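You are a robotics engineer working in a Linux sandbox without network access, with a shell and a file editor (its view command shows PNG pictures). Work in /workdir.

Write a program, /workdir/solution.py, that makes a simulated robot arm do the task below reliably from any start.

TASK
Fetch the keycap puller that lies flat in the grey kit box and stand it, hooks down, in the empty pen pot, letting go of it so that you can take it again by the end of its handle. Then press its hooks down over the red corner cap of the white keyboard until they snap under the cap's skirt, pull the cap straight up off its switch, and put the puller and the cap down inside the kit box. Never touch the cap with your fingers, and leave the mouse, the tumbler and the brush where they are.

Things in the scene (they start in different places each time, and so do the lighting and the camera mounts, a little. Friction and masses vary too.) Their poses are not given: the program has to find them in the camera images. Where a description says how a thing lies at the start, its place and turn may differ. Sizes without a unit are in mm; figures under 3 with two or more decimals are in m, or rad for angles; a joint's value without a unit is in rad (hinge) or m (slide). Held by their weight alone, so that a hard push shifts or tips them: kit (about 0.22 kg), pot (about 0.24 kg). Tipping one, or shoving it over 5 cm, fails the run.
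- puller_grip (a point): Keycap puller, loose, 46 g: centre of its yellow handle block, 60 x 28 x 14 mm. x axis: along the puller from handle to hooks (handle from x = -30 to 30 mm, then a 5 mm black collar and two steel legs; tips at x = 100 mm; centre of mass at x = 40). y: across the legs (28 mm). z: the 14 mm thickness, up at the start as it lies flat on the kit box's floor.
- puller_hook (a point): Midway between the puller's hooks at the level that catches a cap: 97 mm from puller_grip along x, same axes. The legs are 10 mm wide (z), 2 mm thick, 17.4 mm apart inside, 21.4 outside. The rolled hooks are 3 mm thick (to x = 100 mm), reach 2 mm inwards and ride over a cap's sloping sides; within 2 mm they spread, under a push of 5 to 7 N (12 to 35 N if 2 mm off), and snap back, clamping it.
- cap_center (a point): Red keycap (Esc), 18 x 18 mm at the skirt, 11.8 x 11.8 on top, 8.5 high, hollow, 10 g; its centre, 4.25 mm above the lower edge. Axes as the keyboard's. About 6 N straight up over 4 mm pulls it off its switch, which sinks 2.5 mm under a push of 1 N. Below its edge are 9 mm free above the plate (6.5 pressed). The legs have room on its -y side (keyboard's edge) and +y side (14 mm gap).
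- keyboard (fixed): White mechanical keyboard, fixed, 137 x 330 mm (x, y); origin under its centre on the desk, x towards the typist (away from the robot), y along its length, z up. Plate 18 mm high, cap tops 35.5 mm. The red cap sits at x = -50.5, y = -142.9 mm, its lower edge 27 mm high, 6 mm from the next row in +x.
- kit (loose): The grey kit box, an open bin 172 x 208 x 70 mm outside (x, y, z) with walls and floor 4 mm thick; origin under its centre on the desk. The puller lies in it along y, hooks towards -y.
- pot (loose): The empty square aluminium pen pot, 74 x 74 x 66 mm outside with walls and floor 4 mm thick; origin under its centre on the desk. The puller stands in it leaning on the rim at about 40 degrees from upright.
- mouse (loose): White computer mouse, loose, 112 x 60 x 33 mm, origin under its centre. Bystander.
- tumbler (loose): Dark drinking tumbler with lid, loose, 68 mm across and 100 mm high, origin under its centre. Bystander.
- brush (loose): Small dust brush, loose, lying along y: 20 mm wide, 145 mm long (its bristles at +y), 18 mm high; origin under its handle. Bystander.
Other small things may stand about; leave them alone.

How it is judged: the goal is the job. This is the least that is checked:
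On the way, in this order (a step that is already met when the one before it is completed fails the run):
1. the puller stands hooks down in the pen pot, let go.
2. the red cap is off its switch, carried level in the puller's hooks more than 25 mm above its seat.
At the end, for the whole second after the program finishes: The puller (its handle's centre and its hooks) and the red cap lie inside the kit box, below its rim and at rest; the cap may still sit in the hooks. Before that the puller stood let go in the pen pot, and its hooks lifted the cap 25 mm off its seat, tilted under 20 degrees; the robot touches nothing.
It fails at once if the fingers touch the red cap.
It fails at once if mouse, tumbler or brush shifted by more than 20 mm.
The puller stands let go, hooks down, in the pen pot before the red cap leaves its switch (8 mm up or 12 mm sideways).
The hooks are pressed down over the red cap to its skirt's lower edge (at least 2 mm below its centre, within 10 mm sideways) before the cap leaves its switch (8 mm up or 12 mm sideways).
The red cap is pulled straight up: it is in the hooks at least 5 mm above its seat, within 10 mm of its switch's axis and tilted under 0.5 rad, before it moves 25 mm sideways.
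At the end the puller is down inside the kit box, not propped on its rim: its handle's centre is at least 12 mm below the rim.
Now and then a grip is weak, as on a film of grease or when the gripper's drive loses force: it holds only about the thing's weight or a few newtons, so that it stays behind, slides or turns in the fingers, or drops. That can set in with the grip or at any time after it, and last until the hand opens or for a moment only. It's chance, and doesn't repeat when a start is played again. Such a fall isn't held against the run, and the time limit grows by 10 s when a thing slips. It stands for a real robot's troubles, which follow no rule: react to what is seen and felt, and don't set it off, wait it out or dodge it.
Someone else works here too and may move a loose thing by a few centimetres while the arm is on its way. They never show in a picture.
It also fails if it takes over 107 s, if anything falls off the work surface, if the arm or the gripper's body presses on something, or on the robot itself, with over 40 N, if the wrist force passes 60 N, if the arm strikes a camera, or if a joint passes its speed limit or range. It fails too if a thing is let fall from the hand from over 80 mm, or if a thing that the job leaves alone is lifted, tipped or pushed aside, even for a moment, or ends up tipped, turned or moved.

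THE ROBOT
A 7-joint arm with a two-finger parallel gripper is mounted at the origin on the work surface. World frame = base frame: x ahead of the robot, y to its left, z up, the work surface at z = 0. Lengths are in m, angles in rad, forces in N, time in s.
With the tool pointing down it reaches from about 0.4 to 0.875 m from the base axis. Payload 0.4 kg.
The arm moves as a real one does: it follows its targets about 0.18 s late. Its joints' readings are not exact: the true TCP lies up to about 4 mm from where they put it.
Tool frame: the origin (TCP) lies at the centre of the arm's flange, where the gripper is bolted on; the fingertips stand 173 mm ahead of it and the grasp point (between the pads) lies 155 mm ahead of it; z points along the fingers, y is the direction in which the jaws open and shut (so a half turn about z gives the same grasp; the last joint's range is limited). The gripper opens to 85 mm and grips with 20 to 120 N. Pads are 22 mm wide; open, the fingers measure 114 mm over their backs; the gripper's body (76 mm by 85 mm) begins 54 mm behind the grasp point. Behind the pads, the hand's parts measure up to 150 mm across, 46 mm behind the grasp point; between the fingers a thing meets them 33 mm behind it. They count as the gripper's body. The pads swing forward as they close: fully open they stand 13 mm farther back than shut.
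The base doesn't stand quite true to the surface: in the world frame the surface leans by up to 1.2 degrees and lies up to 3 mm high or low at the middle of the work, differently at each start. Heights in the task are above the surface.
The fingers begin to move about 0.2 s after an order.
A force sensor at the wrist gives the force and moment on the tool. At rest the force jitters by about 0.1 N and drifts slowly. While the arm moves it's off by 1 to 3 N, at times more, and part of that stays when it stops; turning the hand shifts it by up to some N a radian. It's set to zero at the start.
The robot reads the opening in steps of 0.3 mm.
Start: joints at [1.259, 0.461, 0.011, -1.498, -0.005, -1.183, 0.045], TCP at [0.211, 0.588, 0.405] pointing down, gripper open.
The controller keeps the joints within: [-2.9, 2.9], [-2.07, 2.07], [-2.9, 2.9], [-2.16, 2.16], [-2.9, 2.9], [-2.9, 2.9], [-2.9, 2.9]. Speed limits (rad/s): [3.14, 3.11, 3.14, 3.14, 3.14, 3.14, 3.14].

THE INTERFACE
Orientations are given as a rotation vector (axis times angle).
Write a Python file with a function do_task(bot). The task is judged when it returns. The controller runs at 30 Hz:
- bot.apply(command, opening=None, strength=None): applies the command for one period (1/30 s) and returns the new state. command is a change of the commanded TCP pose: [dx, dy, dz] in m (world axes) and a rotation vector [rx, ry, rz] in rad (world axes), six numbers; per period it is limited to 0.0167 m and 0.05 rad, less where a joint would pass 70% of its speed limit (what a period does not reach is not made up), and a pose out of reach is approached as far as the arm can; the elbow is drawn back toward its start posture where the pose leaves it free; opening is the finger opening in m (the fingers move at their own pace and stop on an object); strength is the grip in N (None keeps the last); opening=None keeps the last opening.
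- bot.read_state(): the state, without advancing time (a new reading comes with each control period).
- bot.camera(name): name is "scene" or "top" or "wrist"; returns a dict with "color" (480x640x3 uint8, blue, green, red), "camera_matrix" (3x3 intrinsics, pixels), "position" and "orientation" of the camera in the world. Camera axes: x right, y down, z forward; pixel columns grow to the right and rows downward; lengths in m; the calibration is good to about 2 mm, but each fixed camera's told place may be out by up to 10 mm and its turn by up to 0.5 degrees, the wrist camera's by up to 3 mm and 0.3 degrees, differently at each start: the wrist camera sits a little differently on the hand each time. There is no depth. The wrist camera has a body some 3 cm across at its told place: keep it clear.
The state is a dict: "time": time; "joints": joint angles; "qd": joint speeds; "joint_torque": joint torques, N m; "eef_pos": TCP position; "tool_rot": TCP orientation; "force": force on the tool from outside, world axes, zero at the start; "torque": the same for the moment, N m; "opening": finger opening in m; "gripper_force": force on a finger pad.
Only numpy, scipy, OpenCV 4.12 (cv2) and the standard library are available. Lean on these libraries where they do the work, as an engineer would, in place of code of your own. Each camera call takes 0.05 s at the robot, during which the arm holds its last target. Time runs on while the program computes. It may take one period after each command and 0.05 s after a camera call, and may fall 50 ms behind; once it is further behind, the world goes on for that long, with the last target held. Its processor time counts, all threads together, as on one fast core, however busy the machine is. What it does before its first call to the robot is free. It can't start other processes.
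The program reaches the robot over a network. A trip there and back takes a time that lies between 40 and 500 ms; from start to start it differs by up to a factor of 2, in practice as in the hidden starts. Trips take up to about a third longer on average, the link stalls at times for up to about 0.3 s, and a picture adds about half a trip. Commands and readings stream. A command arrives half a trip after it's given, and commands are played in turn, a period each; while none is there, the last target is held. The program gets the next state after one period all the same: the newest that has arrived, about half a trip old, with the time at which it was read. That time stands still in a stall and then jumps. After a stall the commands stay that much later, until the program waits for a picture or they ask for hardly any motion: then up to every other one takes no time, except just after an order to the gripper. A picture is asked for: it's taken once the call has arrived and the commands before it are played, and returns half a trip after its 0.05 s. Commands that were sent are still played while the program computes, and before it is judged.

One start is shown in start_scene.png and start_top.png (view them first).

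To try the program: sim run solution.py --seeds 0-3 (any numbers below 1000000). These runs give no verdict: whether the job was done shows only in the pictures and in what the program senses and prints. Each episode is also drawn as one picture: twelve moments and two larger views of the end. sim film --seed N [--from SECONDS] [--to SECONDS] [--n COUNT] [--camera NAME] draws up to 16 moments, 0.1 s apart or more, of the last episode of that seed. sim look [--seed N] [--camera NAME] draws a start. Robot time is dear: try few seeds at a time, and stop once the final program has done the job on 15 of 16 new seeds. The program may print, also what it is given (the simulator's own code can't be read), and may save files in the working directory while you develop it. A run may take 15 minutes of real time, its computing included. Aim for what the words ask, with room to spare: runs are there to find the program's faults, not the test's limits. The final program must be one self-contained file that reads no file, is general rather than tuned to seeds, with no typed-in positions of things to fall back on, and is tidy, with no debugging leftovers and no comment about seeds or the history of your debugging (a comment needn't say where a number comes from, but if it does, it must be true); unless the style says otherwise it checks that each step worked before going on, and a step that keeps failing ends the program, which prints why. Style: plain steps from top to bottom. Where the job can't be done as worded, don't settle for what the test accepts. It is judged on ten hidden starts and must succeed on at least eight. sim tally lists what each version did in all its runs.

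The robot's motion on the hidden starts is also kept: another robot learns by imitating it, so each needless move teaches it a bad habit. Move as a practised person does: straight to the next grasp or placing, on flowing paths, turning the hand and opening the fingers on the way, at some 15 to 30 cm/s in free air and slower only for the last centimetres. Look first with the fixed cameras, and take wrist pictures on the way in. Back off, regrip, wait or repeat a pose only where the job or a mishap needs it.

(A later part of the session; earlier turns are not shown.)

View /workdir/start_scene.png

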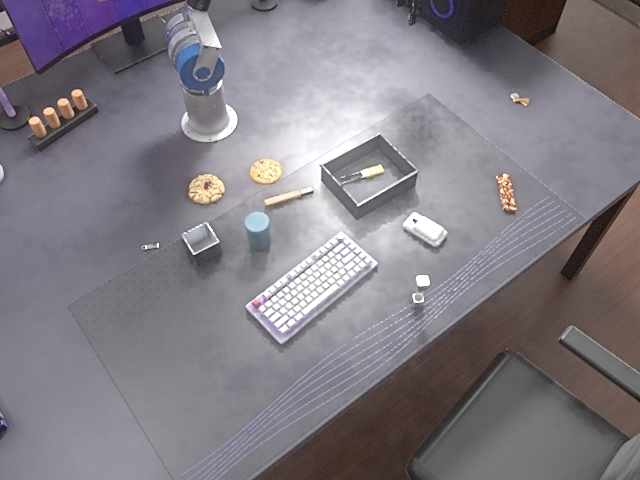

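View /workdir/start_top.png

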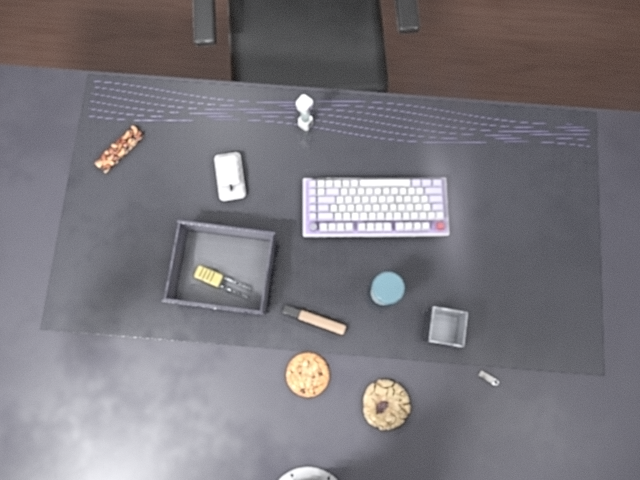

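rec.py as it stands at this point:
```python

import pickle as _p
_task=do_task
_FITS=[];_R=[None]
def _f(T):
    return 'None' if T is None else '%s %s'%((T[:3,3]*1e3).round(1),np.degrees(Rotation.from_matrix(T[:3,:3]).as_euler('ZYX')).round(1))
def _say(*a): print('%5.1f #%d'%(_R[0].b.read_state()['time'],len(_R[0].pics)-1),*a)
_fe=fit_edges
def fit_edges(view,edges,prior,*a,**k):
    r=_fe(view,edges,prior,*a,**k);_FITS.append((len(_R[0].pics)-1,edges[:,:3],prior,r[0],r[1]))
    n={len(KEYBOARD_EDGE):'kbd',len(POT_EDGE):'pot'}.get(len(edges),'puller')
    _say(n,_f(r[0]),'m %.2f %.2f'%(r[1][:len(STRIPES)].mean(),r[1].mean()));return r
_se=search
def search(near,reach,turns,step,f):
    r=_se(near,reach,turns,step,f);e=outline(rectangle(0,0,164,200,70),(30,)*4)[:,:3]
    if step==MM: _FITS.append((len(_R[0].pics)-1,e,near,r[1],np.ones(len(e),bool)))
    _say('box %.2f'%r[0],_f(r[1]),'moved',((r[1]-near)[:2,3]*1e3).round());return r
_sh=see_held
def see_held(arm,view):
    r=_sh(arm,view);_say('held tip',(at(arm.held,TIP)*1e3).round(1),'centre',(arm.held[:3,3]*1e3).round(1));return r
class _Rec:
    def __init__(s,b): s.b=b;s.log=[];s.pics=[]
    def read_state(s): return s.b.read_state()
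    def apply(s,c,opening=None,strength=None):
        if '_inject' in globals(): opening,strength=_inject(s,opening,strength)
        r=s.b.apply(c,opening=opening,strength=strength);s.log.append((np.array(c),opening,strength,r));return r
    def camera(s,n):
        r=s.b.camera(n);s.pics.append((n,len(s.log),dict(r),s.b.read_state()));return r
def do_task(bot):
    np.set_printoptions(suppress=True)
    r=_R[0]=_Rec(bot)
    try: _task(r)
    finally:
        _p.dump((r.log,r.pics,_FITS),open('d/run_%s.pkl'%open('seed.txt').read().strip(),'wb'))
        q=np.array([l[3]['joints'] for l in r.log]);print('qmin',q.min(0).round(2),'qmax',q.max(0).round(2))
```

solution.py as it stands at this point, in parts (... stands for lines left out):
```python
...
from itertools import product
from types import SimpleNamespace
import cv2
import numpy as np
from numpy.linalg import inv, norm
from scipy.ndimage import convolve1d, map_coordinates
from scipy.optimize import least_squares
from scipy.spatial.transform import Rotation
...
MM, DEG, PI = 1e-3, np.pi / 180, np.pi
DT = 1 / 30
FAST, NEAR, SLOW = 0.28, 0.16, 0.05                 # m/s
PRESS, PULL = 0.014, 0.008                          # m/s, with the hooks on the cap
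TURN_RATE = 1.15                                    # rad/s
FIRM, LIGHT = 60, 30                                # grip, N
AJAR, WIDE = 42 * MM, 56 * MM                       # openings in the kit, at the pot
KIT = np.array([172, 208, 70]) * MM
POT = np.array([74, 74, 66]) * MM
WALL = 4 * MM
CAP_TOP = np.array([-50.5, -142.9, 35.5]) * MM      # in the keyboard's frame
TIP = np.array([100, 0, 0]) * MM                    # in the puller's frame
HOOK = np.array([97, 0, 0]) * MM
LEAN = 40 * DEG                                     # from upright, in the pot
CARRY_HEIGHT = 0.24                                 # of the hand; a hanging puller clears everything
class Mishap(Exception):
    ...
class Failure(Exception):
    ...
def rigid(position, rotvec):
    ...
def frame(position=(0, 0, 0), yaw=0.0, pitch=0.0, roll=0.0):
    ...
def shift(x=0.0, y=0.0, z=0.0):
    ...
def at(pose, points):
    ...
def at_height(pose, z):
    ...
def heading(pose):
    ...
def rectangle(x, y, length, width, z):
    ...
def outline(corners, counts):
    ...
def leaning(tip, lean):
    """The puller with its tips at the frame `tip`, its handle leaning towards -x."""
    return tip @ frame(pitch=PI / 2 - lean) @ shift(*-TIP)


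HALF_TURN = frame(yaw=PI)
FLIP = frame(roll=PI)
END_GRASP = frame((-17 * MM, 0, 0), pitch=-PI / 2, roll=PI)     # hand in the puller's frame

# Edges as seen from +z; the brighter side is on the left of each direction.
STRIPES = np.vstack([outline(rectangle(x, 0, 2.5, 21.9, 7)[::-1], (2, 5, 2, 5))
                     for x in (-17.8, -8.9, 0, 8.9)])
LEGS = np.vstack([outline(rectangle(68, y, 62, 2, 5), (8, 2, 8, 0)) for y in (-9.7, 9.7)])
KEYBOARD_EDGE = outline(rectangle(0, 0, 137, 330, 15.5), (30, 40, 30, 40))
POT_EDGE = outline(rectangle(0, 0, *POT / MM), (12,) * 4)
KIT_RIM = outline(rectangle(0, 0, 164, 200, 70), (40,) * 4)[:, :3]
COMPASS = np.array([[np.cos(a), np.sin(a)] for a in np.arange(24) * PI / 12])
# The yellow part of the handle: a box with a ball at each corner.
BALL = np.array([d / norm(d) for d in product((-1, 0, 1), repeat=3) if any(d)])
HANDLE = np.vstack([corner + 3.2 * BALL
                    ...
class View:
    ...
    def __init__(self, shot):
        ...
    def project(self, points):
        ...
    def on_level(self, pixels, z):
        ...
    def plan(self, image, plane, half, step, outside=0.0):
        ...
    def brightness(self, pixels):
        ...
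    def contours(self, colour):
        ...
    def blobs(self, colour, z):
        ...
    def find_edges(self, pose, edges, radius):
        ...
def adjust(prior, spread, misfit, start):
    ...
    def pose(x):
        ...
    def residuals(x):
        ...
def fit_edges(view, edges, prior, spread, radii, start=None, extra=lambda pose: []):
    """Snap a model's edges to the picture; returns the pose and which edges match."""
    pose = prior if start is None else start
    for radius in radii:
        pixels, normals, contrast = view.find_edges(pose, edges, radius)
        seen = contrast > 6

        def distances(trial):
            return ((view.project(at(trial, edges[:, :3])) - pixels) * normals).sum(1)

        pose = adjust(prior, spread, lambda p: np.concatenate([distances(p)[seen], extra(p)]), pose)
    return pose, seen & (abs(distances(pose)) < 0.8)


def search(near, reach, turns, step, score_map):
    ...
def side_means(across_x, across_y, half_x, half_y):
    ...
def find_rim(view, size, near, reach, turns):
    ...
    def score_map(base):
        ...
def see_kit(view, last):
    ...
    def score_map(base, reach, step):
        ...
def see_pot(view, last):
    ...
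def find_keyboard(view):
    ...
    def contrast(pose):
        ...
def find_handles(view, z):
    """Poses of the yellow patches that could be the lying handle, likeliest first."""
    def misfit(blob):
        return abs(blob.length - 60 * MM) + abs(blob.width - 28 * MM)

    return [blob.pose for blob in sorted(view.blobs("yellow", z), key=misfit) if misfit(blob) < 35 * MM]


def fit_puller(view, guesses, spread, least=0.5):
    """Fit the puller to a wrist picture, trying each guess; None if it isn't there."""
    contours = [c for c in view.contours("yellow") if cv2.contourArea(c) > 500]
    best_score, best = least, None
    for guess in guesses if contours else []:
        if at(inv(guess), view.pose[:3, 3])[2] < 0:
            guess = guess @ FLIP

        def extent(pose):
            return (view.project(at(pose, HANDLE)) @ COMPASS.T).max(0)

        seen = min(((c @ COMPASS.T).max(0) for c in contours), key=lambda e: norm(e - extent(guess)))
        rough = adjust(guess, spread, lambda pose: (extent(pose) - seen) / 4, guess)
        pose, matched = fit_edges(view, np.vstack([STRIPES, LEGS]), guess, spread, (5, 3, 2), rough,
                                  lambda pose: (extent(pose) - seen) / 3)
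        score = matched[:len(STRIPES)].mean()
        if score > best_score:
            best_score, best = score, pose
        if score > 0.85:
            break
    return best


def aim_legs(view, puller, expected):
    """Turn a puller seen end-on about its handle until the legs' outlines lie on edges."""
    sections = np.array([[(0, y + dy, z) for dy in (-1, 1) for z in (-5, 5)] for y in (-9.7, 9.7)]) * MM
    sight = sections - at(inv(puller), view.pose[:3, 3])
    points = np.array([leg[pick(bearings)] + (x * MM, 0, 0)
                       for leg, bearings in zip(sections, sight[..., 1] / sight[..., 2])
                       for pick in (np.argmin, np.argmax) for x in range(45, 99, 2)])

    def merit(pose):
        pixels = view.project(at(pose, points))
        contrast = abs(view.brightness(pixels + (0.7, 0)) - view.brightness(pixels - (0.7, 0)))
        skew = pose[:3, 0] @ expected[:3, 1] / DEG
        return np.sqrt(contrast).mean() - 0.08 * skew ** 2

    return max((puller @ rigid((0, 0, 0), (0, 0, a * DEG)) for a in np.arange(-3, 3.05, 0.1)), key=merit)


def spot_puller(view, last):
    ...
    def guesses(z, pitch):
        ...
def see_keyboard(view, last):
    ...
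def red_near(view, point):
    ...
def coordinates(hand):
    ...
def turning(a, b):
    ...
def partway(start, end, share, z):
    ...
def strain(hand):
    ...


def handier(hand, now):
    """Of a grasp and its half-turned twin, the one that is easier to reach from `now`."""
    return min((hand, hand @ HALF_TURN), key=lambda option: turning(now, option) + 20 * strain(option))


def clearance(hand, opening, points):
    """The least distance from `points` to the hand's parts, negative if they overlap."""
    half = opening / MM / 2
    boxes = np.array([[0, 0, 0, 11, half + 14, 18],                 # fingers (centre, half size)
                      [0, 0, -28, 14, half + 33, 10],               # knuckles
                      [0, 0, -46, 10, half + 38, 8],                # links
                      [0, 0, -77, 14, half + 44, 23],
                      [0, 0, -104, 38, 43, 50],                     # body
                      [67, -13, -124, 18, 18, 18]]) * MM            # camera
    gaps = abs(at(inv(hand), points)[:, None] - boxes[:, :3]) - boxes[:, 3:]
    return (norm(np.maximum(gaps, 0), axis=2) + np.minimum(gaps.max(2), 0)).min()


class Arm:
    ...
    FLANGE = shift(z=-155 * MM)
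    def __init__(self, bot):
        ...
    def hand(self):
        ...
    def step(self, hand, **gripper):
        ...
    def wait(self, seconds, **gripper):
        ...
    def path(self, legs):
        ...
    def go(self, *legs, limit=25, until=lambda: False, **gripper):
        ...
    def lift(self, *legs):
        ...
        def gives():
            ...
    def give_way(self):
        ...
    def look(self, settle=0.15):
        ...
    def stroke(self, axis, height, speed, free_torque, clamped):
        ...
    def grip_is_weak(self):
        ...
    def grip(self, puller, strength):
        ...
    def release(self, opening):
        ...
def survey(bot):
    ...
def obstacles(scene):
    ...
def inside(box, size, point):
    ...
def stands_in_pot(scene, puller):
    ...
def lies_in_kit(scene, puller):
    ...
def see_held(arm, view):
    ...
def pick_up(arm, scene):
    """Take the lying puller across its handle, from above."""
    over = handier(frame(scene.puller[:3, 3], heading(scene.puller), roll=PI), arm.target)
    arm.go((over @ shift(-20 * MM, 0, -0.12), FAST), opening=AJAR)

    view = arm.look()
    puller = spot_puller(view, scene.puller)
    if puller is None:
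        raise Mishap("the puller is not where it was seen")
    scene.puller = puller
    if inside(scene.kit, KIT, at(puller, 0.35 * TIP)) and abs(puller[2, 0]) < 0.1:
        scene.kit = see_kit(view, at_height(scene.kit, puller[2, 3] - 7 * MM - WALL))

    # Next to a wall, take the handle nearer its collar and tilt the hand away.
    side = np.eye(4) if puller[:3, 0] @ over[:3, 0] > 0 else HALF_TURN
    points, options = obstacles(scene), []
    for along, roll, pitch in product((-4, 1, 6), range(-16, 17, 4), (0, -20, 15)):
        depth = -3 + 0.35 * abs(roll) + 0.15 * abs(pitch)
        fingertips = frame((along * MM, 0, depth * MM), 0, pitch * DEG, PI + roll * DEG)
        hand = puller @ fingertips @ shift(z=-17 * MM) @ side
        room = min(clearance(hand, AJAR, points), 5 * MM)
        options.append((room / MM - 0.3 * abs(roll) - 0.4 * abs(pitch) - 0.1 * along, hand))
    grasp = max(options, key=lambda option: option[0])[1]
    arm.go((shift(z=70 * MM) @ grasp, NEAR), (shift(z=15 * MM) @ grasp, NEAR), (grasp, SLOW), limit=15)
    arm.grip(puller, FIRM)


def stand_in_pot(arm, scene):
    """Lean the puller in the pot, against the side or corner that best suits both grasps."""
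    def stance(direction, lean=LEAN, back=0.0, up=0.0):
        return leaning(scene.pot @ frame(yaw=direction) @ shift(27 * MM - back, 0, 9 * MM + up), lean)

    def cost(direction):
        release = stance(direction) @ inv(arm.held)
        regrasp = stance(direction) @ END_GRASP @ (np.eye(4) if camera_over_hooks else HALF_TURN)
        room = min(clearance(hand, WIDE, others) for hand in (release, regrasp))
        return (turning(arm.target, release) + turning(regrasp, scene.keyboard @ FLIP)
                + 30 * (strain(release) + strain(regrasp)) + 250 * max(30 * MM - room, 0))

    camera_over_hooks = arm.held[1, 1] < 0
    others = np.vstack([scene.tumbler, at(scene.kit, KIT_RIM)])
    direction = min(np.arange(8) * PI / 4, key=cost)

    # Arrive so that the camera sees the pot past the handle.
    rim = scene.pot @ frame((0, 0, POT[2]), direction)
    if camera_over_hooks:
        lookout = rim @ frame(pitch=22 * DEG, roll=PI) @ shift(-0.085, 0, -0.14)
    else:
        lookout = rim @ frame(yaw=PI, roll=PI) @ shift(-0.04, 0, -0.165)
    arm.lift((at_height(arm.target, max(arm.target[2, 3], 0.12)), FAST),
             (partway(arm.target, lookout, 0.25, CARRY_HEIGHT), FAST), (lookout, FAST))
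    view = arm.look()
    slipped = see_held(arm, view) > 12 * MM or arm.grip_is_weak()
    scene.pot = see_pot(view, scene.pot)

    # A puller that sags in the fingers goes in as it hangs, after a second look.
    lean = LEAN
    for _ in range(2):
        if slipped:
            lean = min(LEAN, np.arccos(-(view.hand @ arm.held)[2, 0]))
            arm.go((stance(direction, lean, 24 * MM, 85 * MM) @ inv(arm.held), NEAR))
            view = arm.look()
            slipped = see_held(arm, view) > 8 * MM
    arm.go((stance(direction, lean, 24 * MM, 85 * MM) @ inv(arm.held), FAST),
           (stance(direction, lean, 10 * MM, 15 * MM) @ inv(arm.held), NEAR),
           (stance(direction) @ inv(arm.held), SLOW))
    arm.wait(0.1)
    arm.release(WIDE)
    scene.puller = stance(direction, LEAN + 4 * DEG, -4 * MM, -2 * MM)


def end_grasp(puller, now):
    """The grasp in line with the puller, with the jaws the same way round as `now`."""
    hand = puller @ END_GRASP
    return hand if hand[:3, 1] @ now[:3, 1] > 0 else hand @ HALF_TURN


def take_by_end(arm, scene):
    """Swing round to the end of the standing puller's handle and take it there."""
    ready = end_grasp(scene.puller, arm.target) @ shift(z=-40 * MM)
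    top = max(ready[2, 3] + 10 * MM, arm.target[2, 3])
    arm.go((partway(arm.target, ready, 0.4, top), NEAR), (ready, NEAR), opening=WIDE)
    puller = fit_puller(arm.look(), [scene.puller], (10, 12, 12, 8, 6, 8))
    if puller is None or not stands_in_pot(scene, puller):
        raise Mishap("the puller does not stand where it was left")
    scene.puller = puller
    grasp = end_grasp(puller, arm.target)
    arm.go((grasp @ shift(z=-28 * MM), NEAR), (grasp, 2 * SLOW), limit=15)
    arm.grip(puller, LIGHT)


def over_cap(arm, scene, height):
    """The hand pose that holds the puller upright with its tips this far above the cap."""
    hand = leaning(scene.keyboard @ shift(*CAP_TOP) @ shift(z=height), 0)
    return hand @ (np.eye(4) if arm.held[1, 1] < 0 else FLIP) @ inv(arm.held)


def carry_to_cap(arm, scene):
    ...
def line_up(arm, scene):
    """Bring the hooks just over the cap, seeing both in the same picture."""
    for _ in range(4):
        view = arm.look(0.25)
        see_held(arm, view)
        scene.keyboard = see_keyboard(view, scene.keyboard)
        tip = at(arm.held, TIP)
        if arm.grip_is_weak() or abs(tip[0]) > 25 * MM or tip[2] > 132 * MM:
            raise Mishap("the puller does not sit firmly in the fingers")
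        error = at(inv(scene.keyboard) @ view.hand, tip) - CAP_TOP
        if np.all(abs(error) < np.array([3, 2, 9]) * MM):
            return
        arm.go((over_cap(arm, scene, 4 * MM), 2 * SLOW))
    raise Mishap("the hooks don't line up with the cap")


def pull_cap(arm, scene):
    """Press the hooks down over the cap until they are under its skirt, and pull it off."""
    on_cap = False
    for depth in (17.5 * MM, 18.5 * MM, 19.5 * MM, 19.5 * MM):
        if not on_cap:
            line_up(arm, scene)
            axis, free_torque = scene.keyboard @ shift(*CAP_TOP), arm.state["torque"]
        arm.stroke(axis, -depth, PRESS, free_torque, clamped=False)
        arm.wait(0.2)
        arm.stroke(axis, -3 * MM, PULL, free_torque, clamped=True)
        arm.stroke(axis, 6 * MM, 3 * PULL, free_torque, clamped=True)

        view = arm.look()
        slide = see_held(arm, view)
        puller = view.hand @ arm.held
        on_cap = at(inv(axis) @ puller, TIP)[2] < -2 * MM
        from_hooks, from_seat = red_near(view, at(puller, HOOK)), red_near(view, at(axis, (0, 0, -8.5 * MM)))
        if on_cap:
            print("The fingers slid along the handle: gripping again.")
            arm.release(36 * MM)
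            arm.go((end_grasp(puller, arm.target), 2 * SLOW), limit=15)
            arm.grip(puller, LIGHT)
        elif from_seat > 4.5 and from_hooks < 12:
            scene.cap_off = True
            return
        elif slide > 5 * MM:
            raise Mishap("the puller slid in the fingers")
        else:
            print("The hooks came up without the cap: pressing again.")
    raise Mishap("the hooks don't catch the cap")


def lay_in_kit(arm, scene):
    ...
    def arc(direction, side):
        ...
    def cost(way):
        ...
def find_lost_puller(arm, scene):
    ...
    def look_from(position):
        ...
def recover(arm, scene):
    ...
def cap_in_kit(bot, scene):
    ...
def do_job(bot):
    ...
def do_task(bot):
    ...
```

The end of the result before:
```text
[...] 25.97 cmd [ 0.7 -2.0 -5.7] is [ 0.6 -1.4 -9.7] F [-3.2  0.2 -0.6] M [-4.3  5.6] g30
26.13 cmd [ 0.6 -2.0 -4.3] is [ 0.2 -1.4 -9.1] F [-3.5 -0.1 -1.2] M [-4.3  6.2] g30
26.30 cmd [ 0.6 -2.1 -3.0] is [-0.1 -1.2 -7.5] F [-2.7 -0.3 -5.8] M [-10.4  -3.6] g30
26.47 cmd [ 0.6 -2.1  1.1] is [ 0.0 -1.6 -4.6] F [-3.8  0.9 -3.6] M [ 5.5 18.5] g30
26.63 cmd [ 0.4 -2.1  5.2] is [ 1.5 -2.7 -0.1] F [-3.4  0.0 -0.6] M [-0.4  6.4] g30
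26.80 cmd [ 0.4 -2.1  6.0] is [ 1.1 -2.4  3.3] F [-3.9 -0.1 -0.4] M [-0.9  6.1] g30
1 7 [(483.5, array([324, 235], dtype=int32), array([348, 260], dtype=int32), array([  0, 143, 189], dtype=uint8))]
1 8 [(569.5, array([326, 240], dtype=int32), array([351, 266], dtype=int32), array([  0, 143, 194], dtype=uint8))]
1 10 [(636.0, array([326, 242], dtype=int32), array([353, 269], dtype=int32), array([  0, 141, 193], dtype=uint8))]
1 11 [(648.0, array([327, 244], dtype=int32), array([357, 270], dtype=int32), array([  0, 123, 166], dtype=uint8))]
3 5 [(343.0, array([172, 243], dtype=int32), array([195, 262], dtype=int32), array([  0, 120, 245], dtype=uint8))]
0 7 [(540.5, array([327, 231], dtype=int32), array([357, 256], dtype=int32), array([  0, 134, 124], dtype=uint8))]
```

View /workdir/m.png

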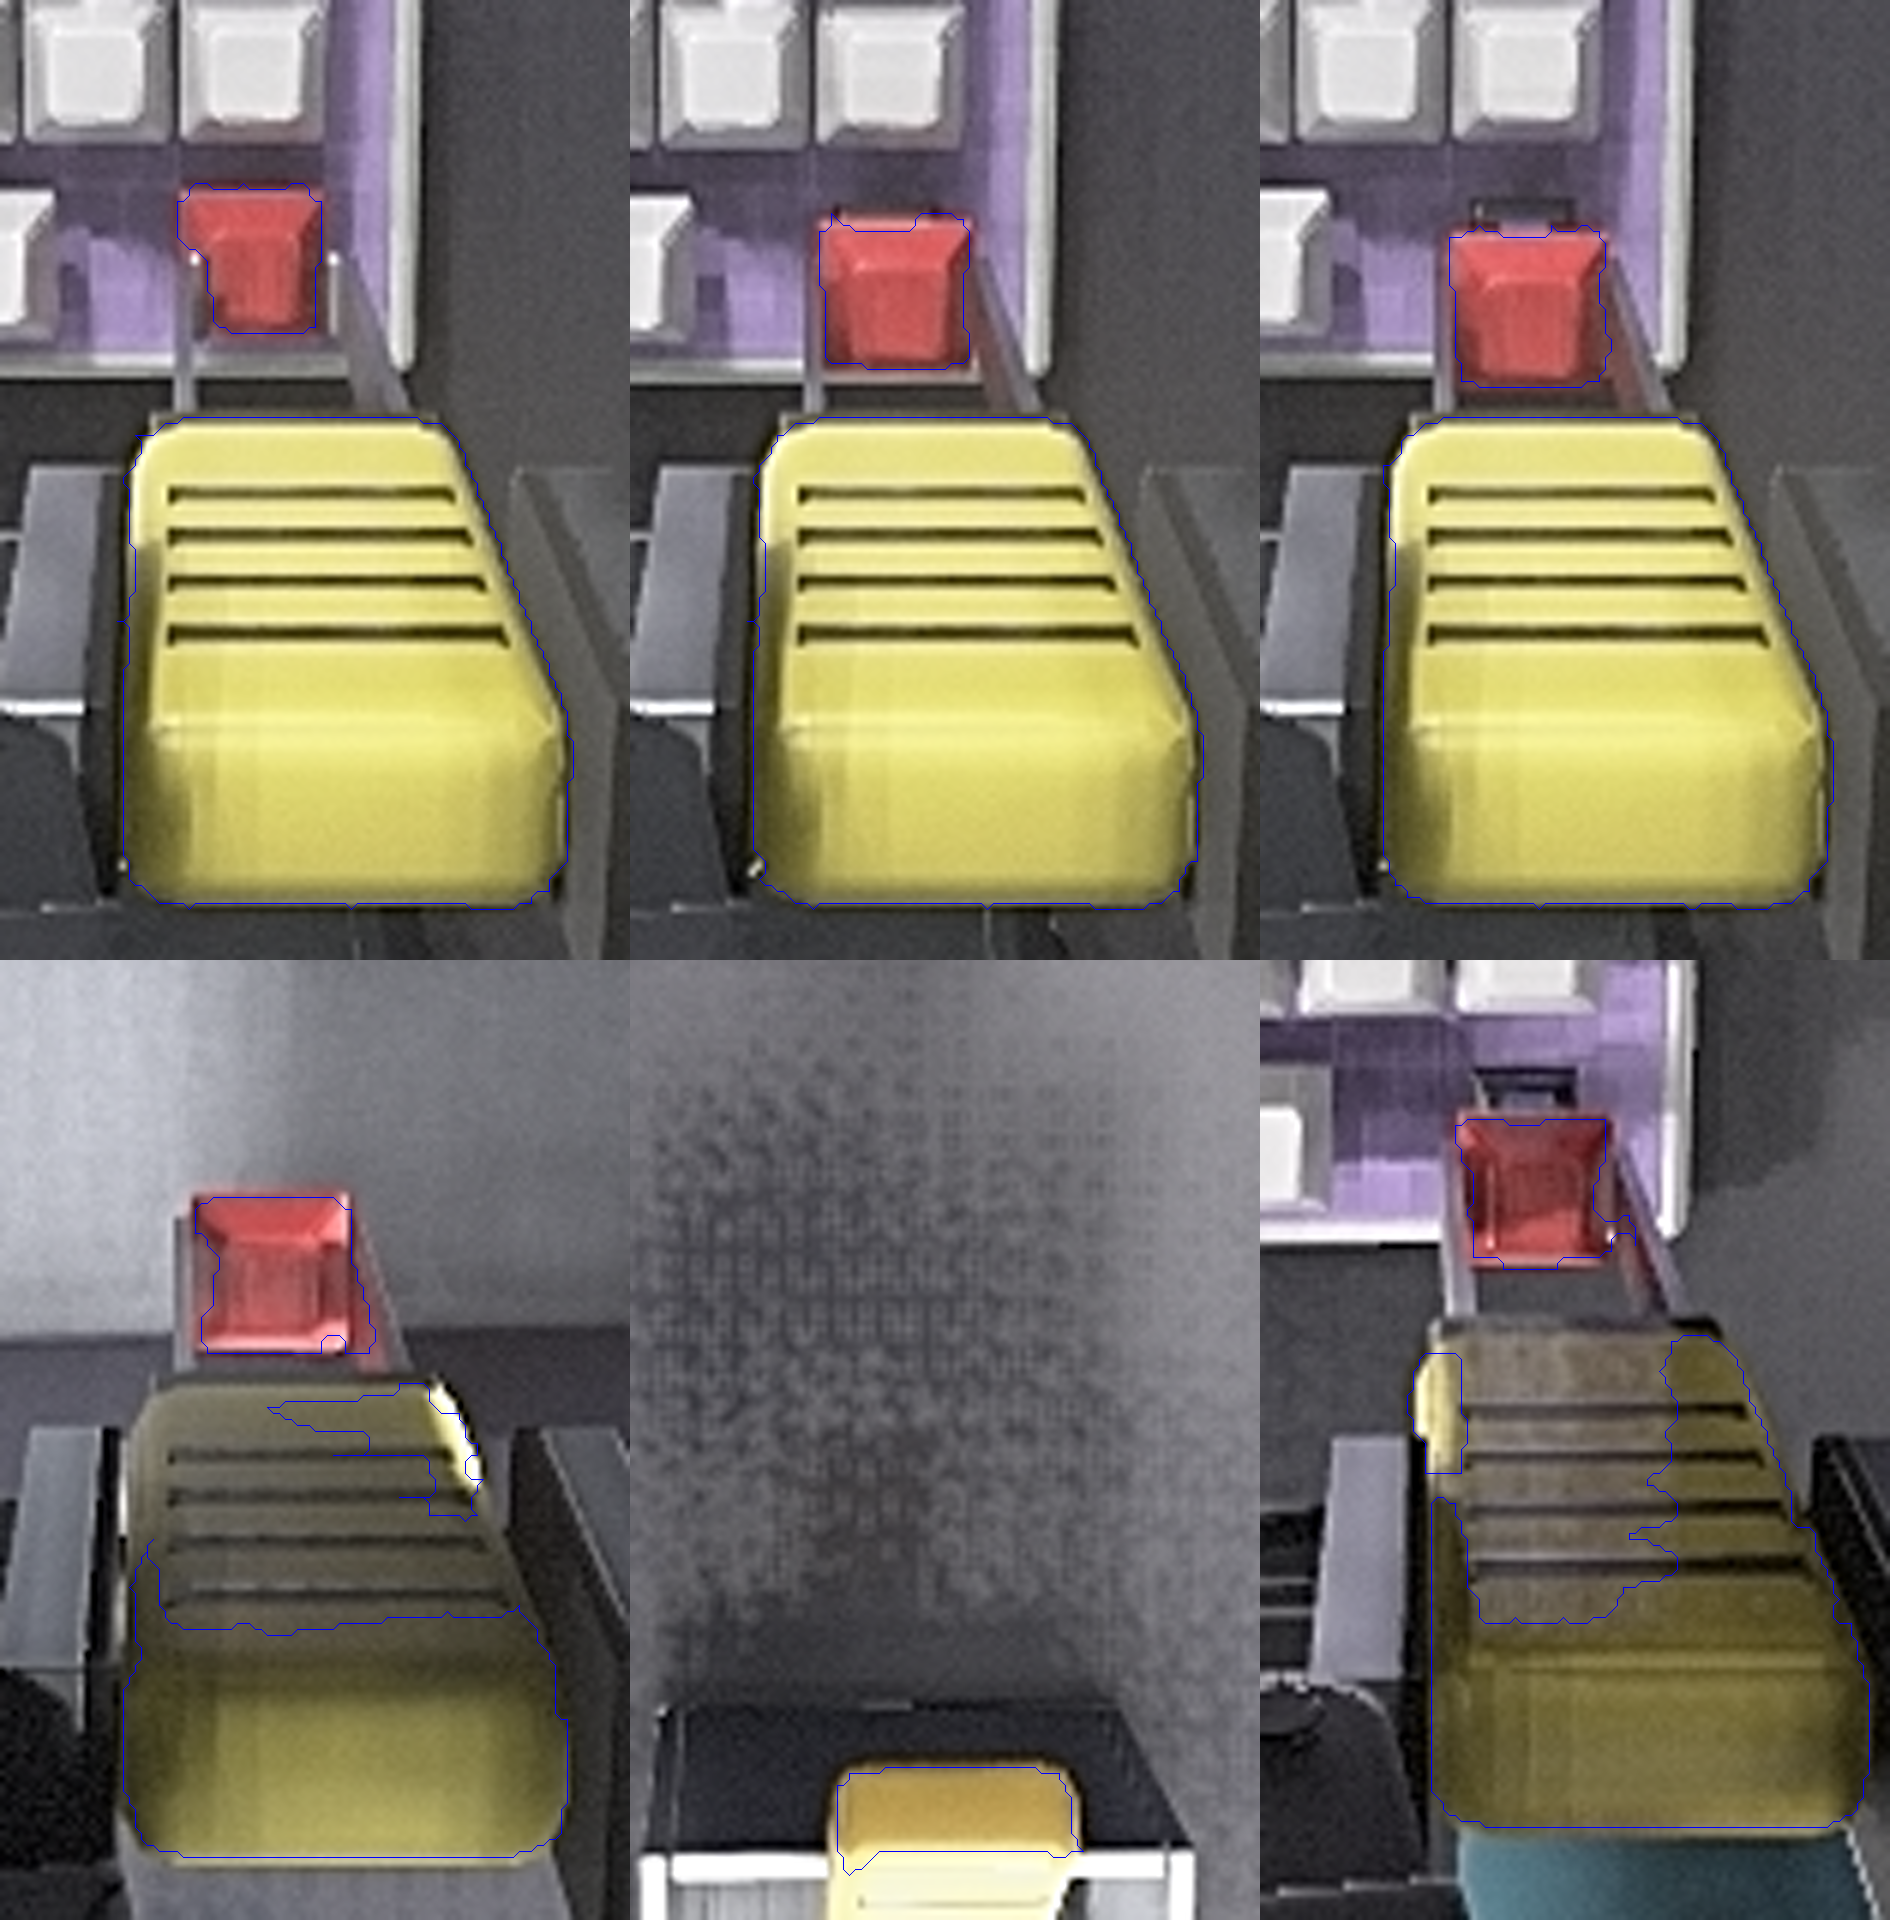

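```bash
cd /workdir; mkdir -p keep; for s in 0 1 3; do cp d/run_$s.pkl keep/a$s.pkl; done; python3 - <<'E'
s=open('solution.py').read()
def rep(a,b):
    global s
    assert s.count(a)==1,a
    s=s.replace(a,b)
a=s.index('def fit_puller');b=s.index('def aim_legs')
s=s[:a]+'''def match_stripes(view, guess):
    """Move a guessed puller across the picture, and pitch it, until its stripes lie on dark lines."""
    reach, size = 24, 128                               # px
    centre = view.project(guess[:3, 3])
    if not (0 < centre[0] < view.gray.shape[1] and 0 < centre[1] < view.gray.shape[0]):
        return guess
    patch = np.log(cv2.getRectSubPix(view.gray, (size + 2 * reach,) * 2, tuple(centre)) + 10)
    dark = np.minimum(cv2.morphologyEx(patch, cv2.MORPH_BLACKHAT, np.ones((11, 11))), 0.2)
    found = []
    for pitch in range(-12, 13, 2):
        pose = guess @ rigid((0, 0, 0), (0, pitch * DEG, 0))
        face, bars = np.zeros((2, size, size), np.float32)
        for mask, shapes in ((face, HANDLE_FACE), (bars, STRIPE_CORNERS)):
            cv2.fillPoly(mask, np.int32(view.project(at(pose, shapes)) - centre + size / 2), 1)
        template = bars / max(bars.sum(), 1) - (face > bars) / max((face > bars).sum(), 1)
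        _, score, _, cell = cv2.minMaxLoc(cv2.matchTemplate(dark, np.float32(template), cv2.TM_CCORR))
        across = (np.array(cell) - reach) / view.matrix[0, 0] * at(inv(view.pose), pose[:3, 3])[2]
        found.append((score, shift(*view.pose[:3, :2] @ across) @ pose))
    return max(found, key=lambda item: item[0])[1]


def fit_puller(view, guesses, spread, least=0.65):
    """Fit the puller's stripes, legs and yellow outline to a wrist picture; None if no guess fits."""
    extents = [(c @ COMPASS.T).max(0) for c in view.contours("yellow") if cv2.contourArea(c) > 300]

    def extent(pose):
        return (view.project(at(pose, HANDLE)) @ COMPASS.T).max(0)

    best_score, best = least, None
    for guess, by_outline in product(guesses if extents else [], (True, False)):
        if at(inv(guess), view.pose[:3, 3])[2] < 0:
            guess = guess @ FLIP
        seen = min(extents, key=lambda candidate: norm(candidate - extent(guess)))

        def misfit(pose):
            return (extent(pose) - seen) / 3

        # Glare can wash the yellow out of the handle's face; the stripes still show then.
        start = adjust(guess, spread, misfit, guess) if by_outline else match_stripes(view, guess)
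        pose, matched = fit_edges(view, np.vstack([STRIPES, LEGS]), guess, spread, (4, 2, 2), start, misfit)
        score = matched[:len(STRIPES)].mean() - 1.5 * max(0.45 - np.mean(abs(misfit(pose)) < 1), 0)
        if score > best_score:
            best_score, best = score, pose
        if score > 0.85:
            break
    return best


'''+s[b:]
rep('''# Edges as seen from +z; the brighter side is on the left of each direction.
STRIPES = np.vstack([outline(rectangle(x, 0, 2.5, 21.9, 7)[::-1], (2, 5, 2, 5))
                     for x in (-17.8, -8.9, 0, 8.9)])
''','''# Both broad faces of the handle carry four dark stripes.
HANDLE_FACE = np.array([rectangle(-2, 0, 48, 26, 7)])
STRIPE_CORNERS = np.array([rectangle(x, 0, 2.5, 21.9, 7) for x in (-17.8, -8.9, 0, 8.9)])
# Edges as seen from +z; the brighter side is on the left of each direction.
STRIPES = np.vstack([outline(corners[::-1], (2, 5, 2, 5)) for corners in STRIPE_CORNERS])
''')
rep("seen = contrast > 6","seen = contrast > 4")
rep("depth = -3 + 0.35","depth = -4.5 + 0.35")
rep("see_held(arm, view) > 12 * MM or","see_held(arm, view) > 20 * MM or")
a=s.index('def end_grasp');b=s.index('def over_cap')
s=s[:a]+'''def take_by_end(arm, scene):
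    """Swing round the standing puller, seeing it on the way, and take the end of its handle."""
    swing = 50 * DEG if scene.puller[:3, 1] @ arm.target[:3, 1] < 0 else 25 * DEG
    lookout = scene.puller @ frame((-15 * MM, 0, 0), 0, -swing, PI) @ shift(z=-45 * MM)
    arm.go((same_way_round(lookout, arm.target), NEAR), opening=WIDE)
    puller = fit_puller(arm.look(), [scene.puller], (8, 8, 8, 8, 5, 8), least=0.78)
    if puller is None or not stands_in_pot(scene, puller):
        raise Mishap("the puller does not stand where it was left")
    scene.puller = puller
    grasp = end_grasp(puller, arm.target)
    arm.go((grasp @ shift(z=-35 * MM), NEAR), (grasp, 2 * SLOW))
    arm.grip(puller, LIGHT)


'''+s[b:]
rep('''def clearance(hand,''','''def same_way_round(hand, now):
    """Of a grasp and its half-turned twin, the one with the jaws the same way round as `now`."""
    return hand if hand[:3, 1] @ now[:3, 1] > 0 else hand @ HALF_TURN


def end_grasp(puller, now):
    """The grasp on the handle's end: in line, but for a tilt that shows its face to the camera."""
    in_line = puller @ frame((-17 * MM, 0, 0), pitch=-PI / 2, roll=PI)
    return same_way_round(in_line, now) @ frame(pitch=-4 * DEG)


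def clearance(hand,''')
rep("END_GRASP = frame((-17 * MM, 0, 0), pitch=-PI / 2, roll=PI)     # hand in the puller's frame\n","")
rep("regrasp = stance(direction) @ END_GRASP @ (np.eye(4) if camera_over_hooks else HALF_TURN)","regrasp = end_grasp(settled(direction), release)")
rep('''    def cost(direction):''','''    def settled(direction):
        return stance(direction, LEAN + 4 * DEG, -4 * MM, -2 * MM)

    def cost(direction):''')
rep("scene.puller = stance(direction, LEAN + 4 * DEG, -4 * MM, -2 * MM)","scene.puller = settled(direction)")
rep("arm.stroke(axis, 6 * MM, 3 * PULL","arm.stroke(axis, 9 * MM, 3 * PULL")
rep('''        from_hooks, from_seat = red_near(view, at(puller, HOOK)), red_near(view, at(axis, (0, 0, -8.5 * MM)))
''','''        seat = at(see_keyboard(view, scene.keyboard), CAP_TOP - (0, 0, 8.5 * MM))
''')
rep("elif from_seat > 4.5 and from_hooks < 12:","elif red_near(view, seat) > 3 and red_near(view, at(puller, HOOK)) < 12:")
rep('''            return
        elif slide > 5 * MM:''','''            return
        elif red_near(view, seat) > 12:
            raise Failure("the cap is neither on its switch nor in the hooks")
        elif slide > 5 * MM:''')
rep("abs(tip[0]) > 25 * MM","not -15 * MM < tip[0] < 30 * MM")
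open('solution.py','w').write(s)
s=open('rec.py').read()
s=s.replace("class _Rec:","""_rn=red_near
def red_near(v,p):
    r=_rn(v,p);_say('red %.1f'%r);return r
class _Rec:""")
open('rec.py','w').write(s)
E
cat > t9.py <<'E'
from solution import *
import pickle,time
np.set_printoptions(precision=1,suppress=True,linewidth=190)
rng=np.random.default_rng(0)
for f,ids in(('a0',(5,6,7,8)),('a1',(6,8,11)),('a3',(4,5))):
    L,P,F=pickle.load(open('keep/%s.pkl'%f,'rb'))
    for i in ids:
        v=View(P[i][2]);pr=[x[2] for x in F if x[0]==i][0];o=[];t=time.time()
        for k in range(12):
            g=pr@rigid(rng.normal(size=3)*[3,1.5,2.5]*MM,rng.normal(size=3)*[1,4,.7]*DEG)
            T=fit_puller(v,[g],(8,3,6,4,15,1))
            if T is not None: o.append(at(inv(pr)@aim_legs(v,T,pr),TIP)*1e3)
        print(f,i,len(o),np.mean(o,0),np.std(o,0),'%.3f'%((time.time()-t)/12))
E
python3 t9.py
```

```text
a0 5 12 [104.9   2.2  -0.7] [0.9 0.1 0.2] 0.022
a0 6 12 [98.8 -0.3 -2. ] [0.1 0.  0.1] 0.015
a0 7 12 [100.1   0.2   0.1] [0.2 0.  0.1] 0.015
a0 8 12 [99.1  0.1  0.7] [0.1 0.  0.1] 0.014
a1 6 12 [100.9   2.6 -11.2] [0.1 0.  0. ] 0.013
a1 8 12 [100.5  -0.   -0.1] [0.1 0.  0.2] 0.021
a1 11 11 [101.2  -0.   -0.3] [0.2 0.1 0.4] 0.042
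a3 4 0 nan nan 0.055
a3 5 0 nan nan 0.050
numpy/_core/fromnumeric.py:3860: RuntimeWarning: Mean of empty slice.
  return _methods._mean(a, axis=axis, dtype=dtype,
numpy/_core/_methods.py:144: RuntimeWarning: invalid value encountered in scalar divide
  ret = ret.dtype.type(ret / rcount)
numpy/_core/_methods.py:222: RuntimeWarning: Degrees of freedom <= 0 for slice
  ret = _var(a, axis=axis, dtype=dtype, out=out, ddof=ddof,
numpy/_core/_methods.py:180: RuntimeWarning: invalid value encountered in divide
  arrmean = um.true_divide(arrmean, div, out=arrmean,
numpy/_core/_methods.py:214: RuntimeWarning: invalid value encountered in scalar divide
  ret = ret.dtype.type(ret / rcount)
```

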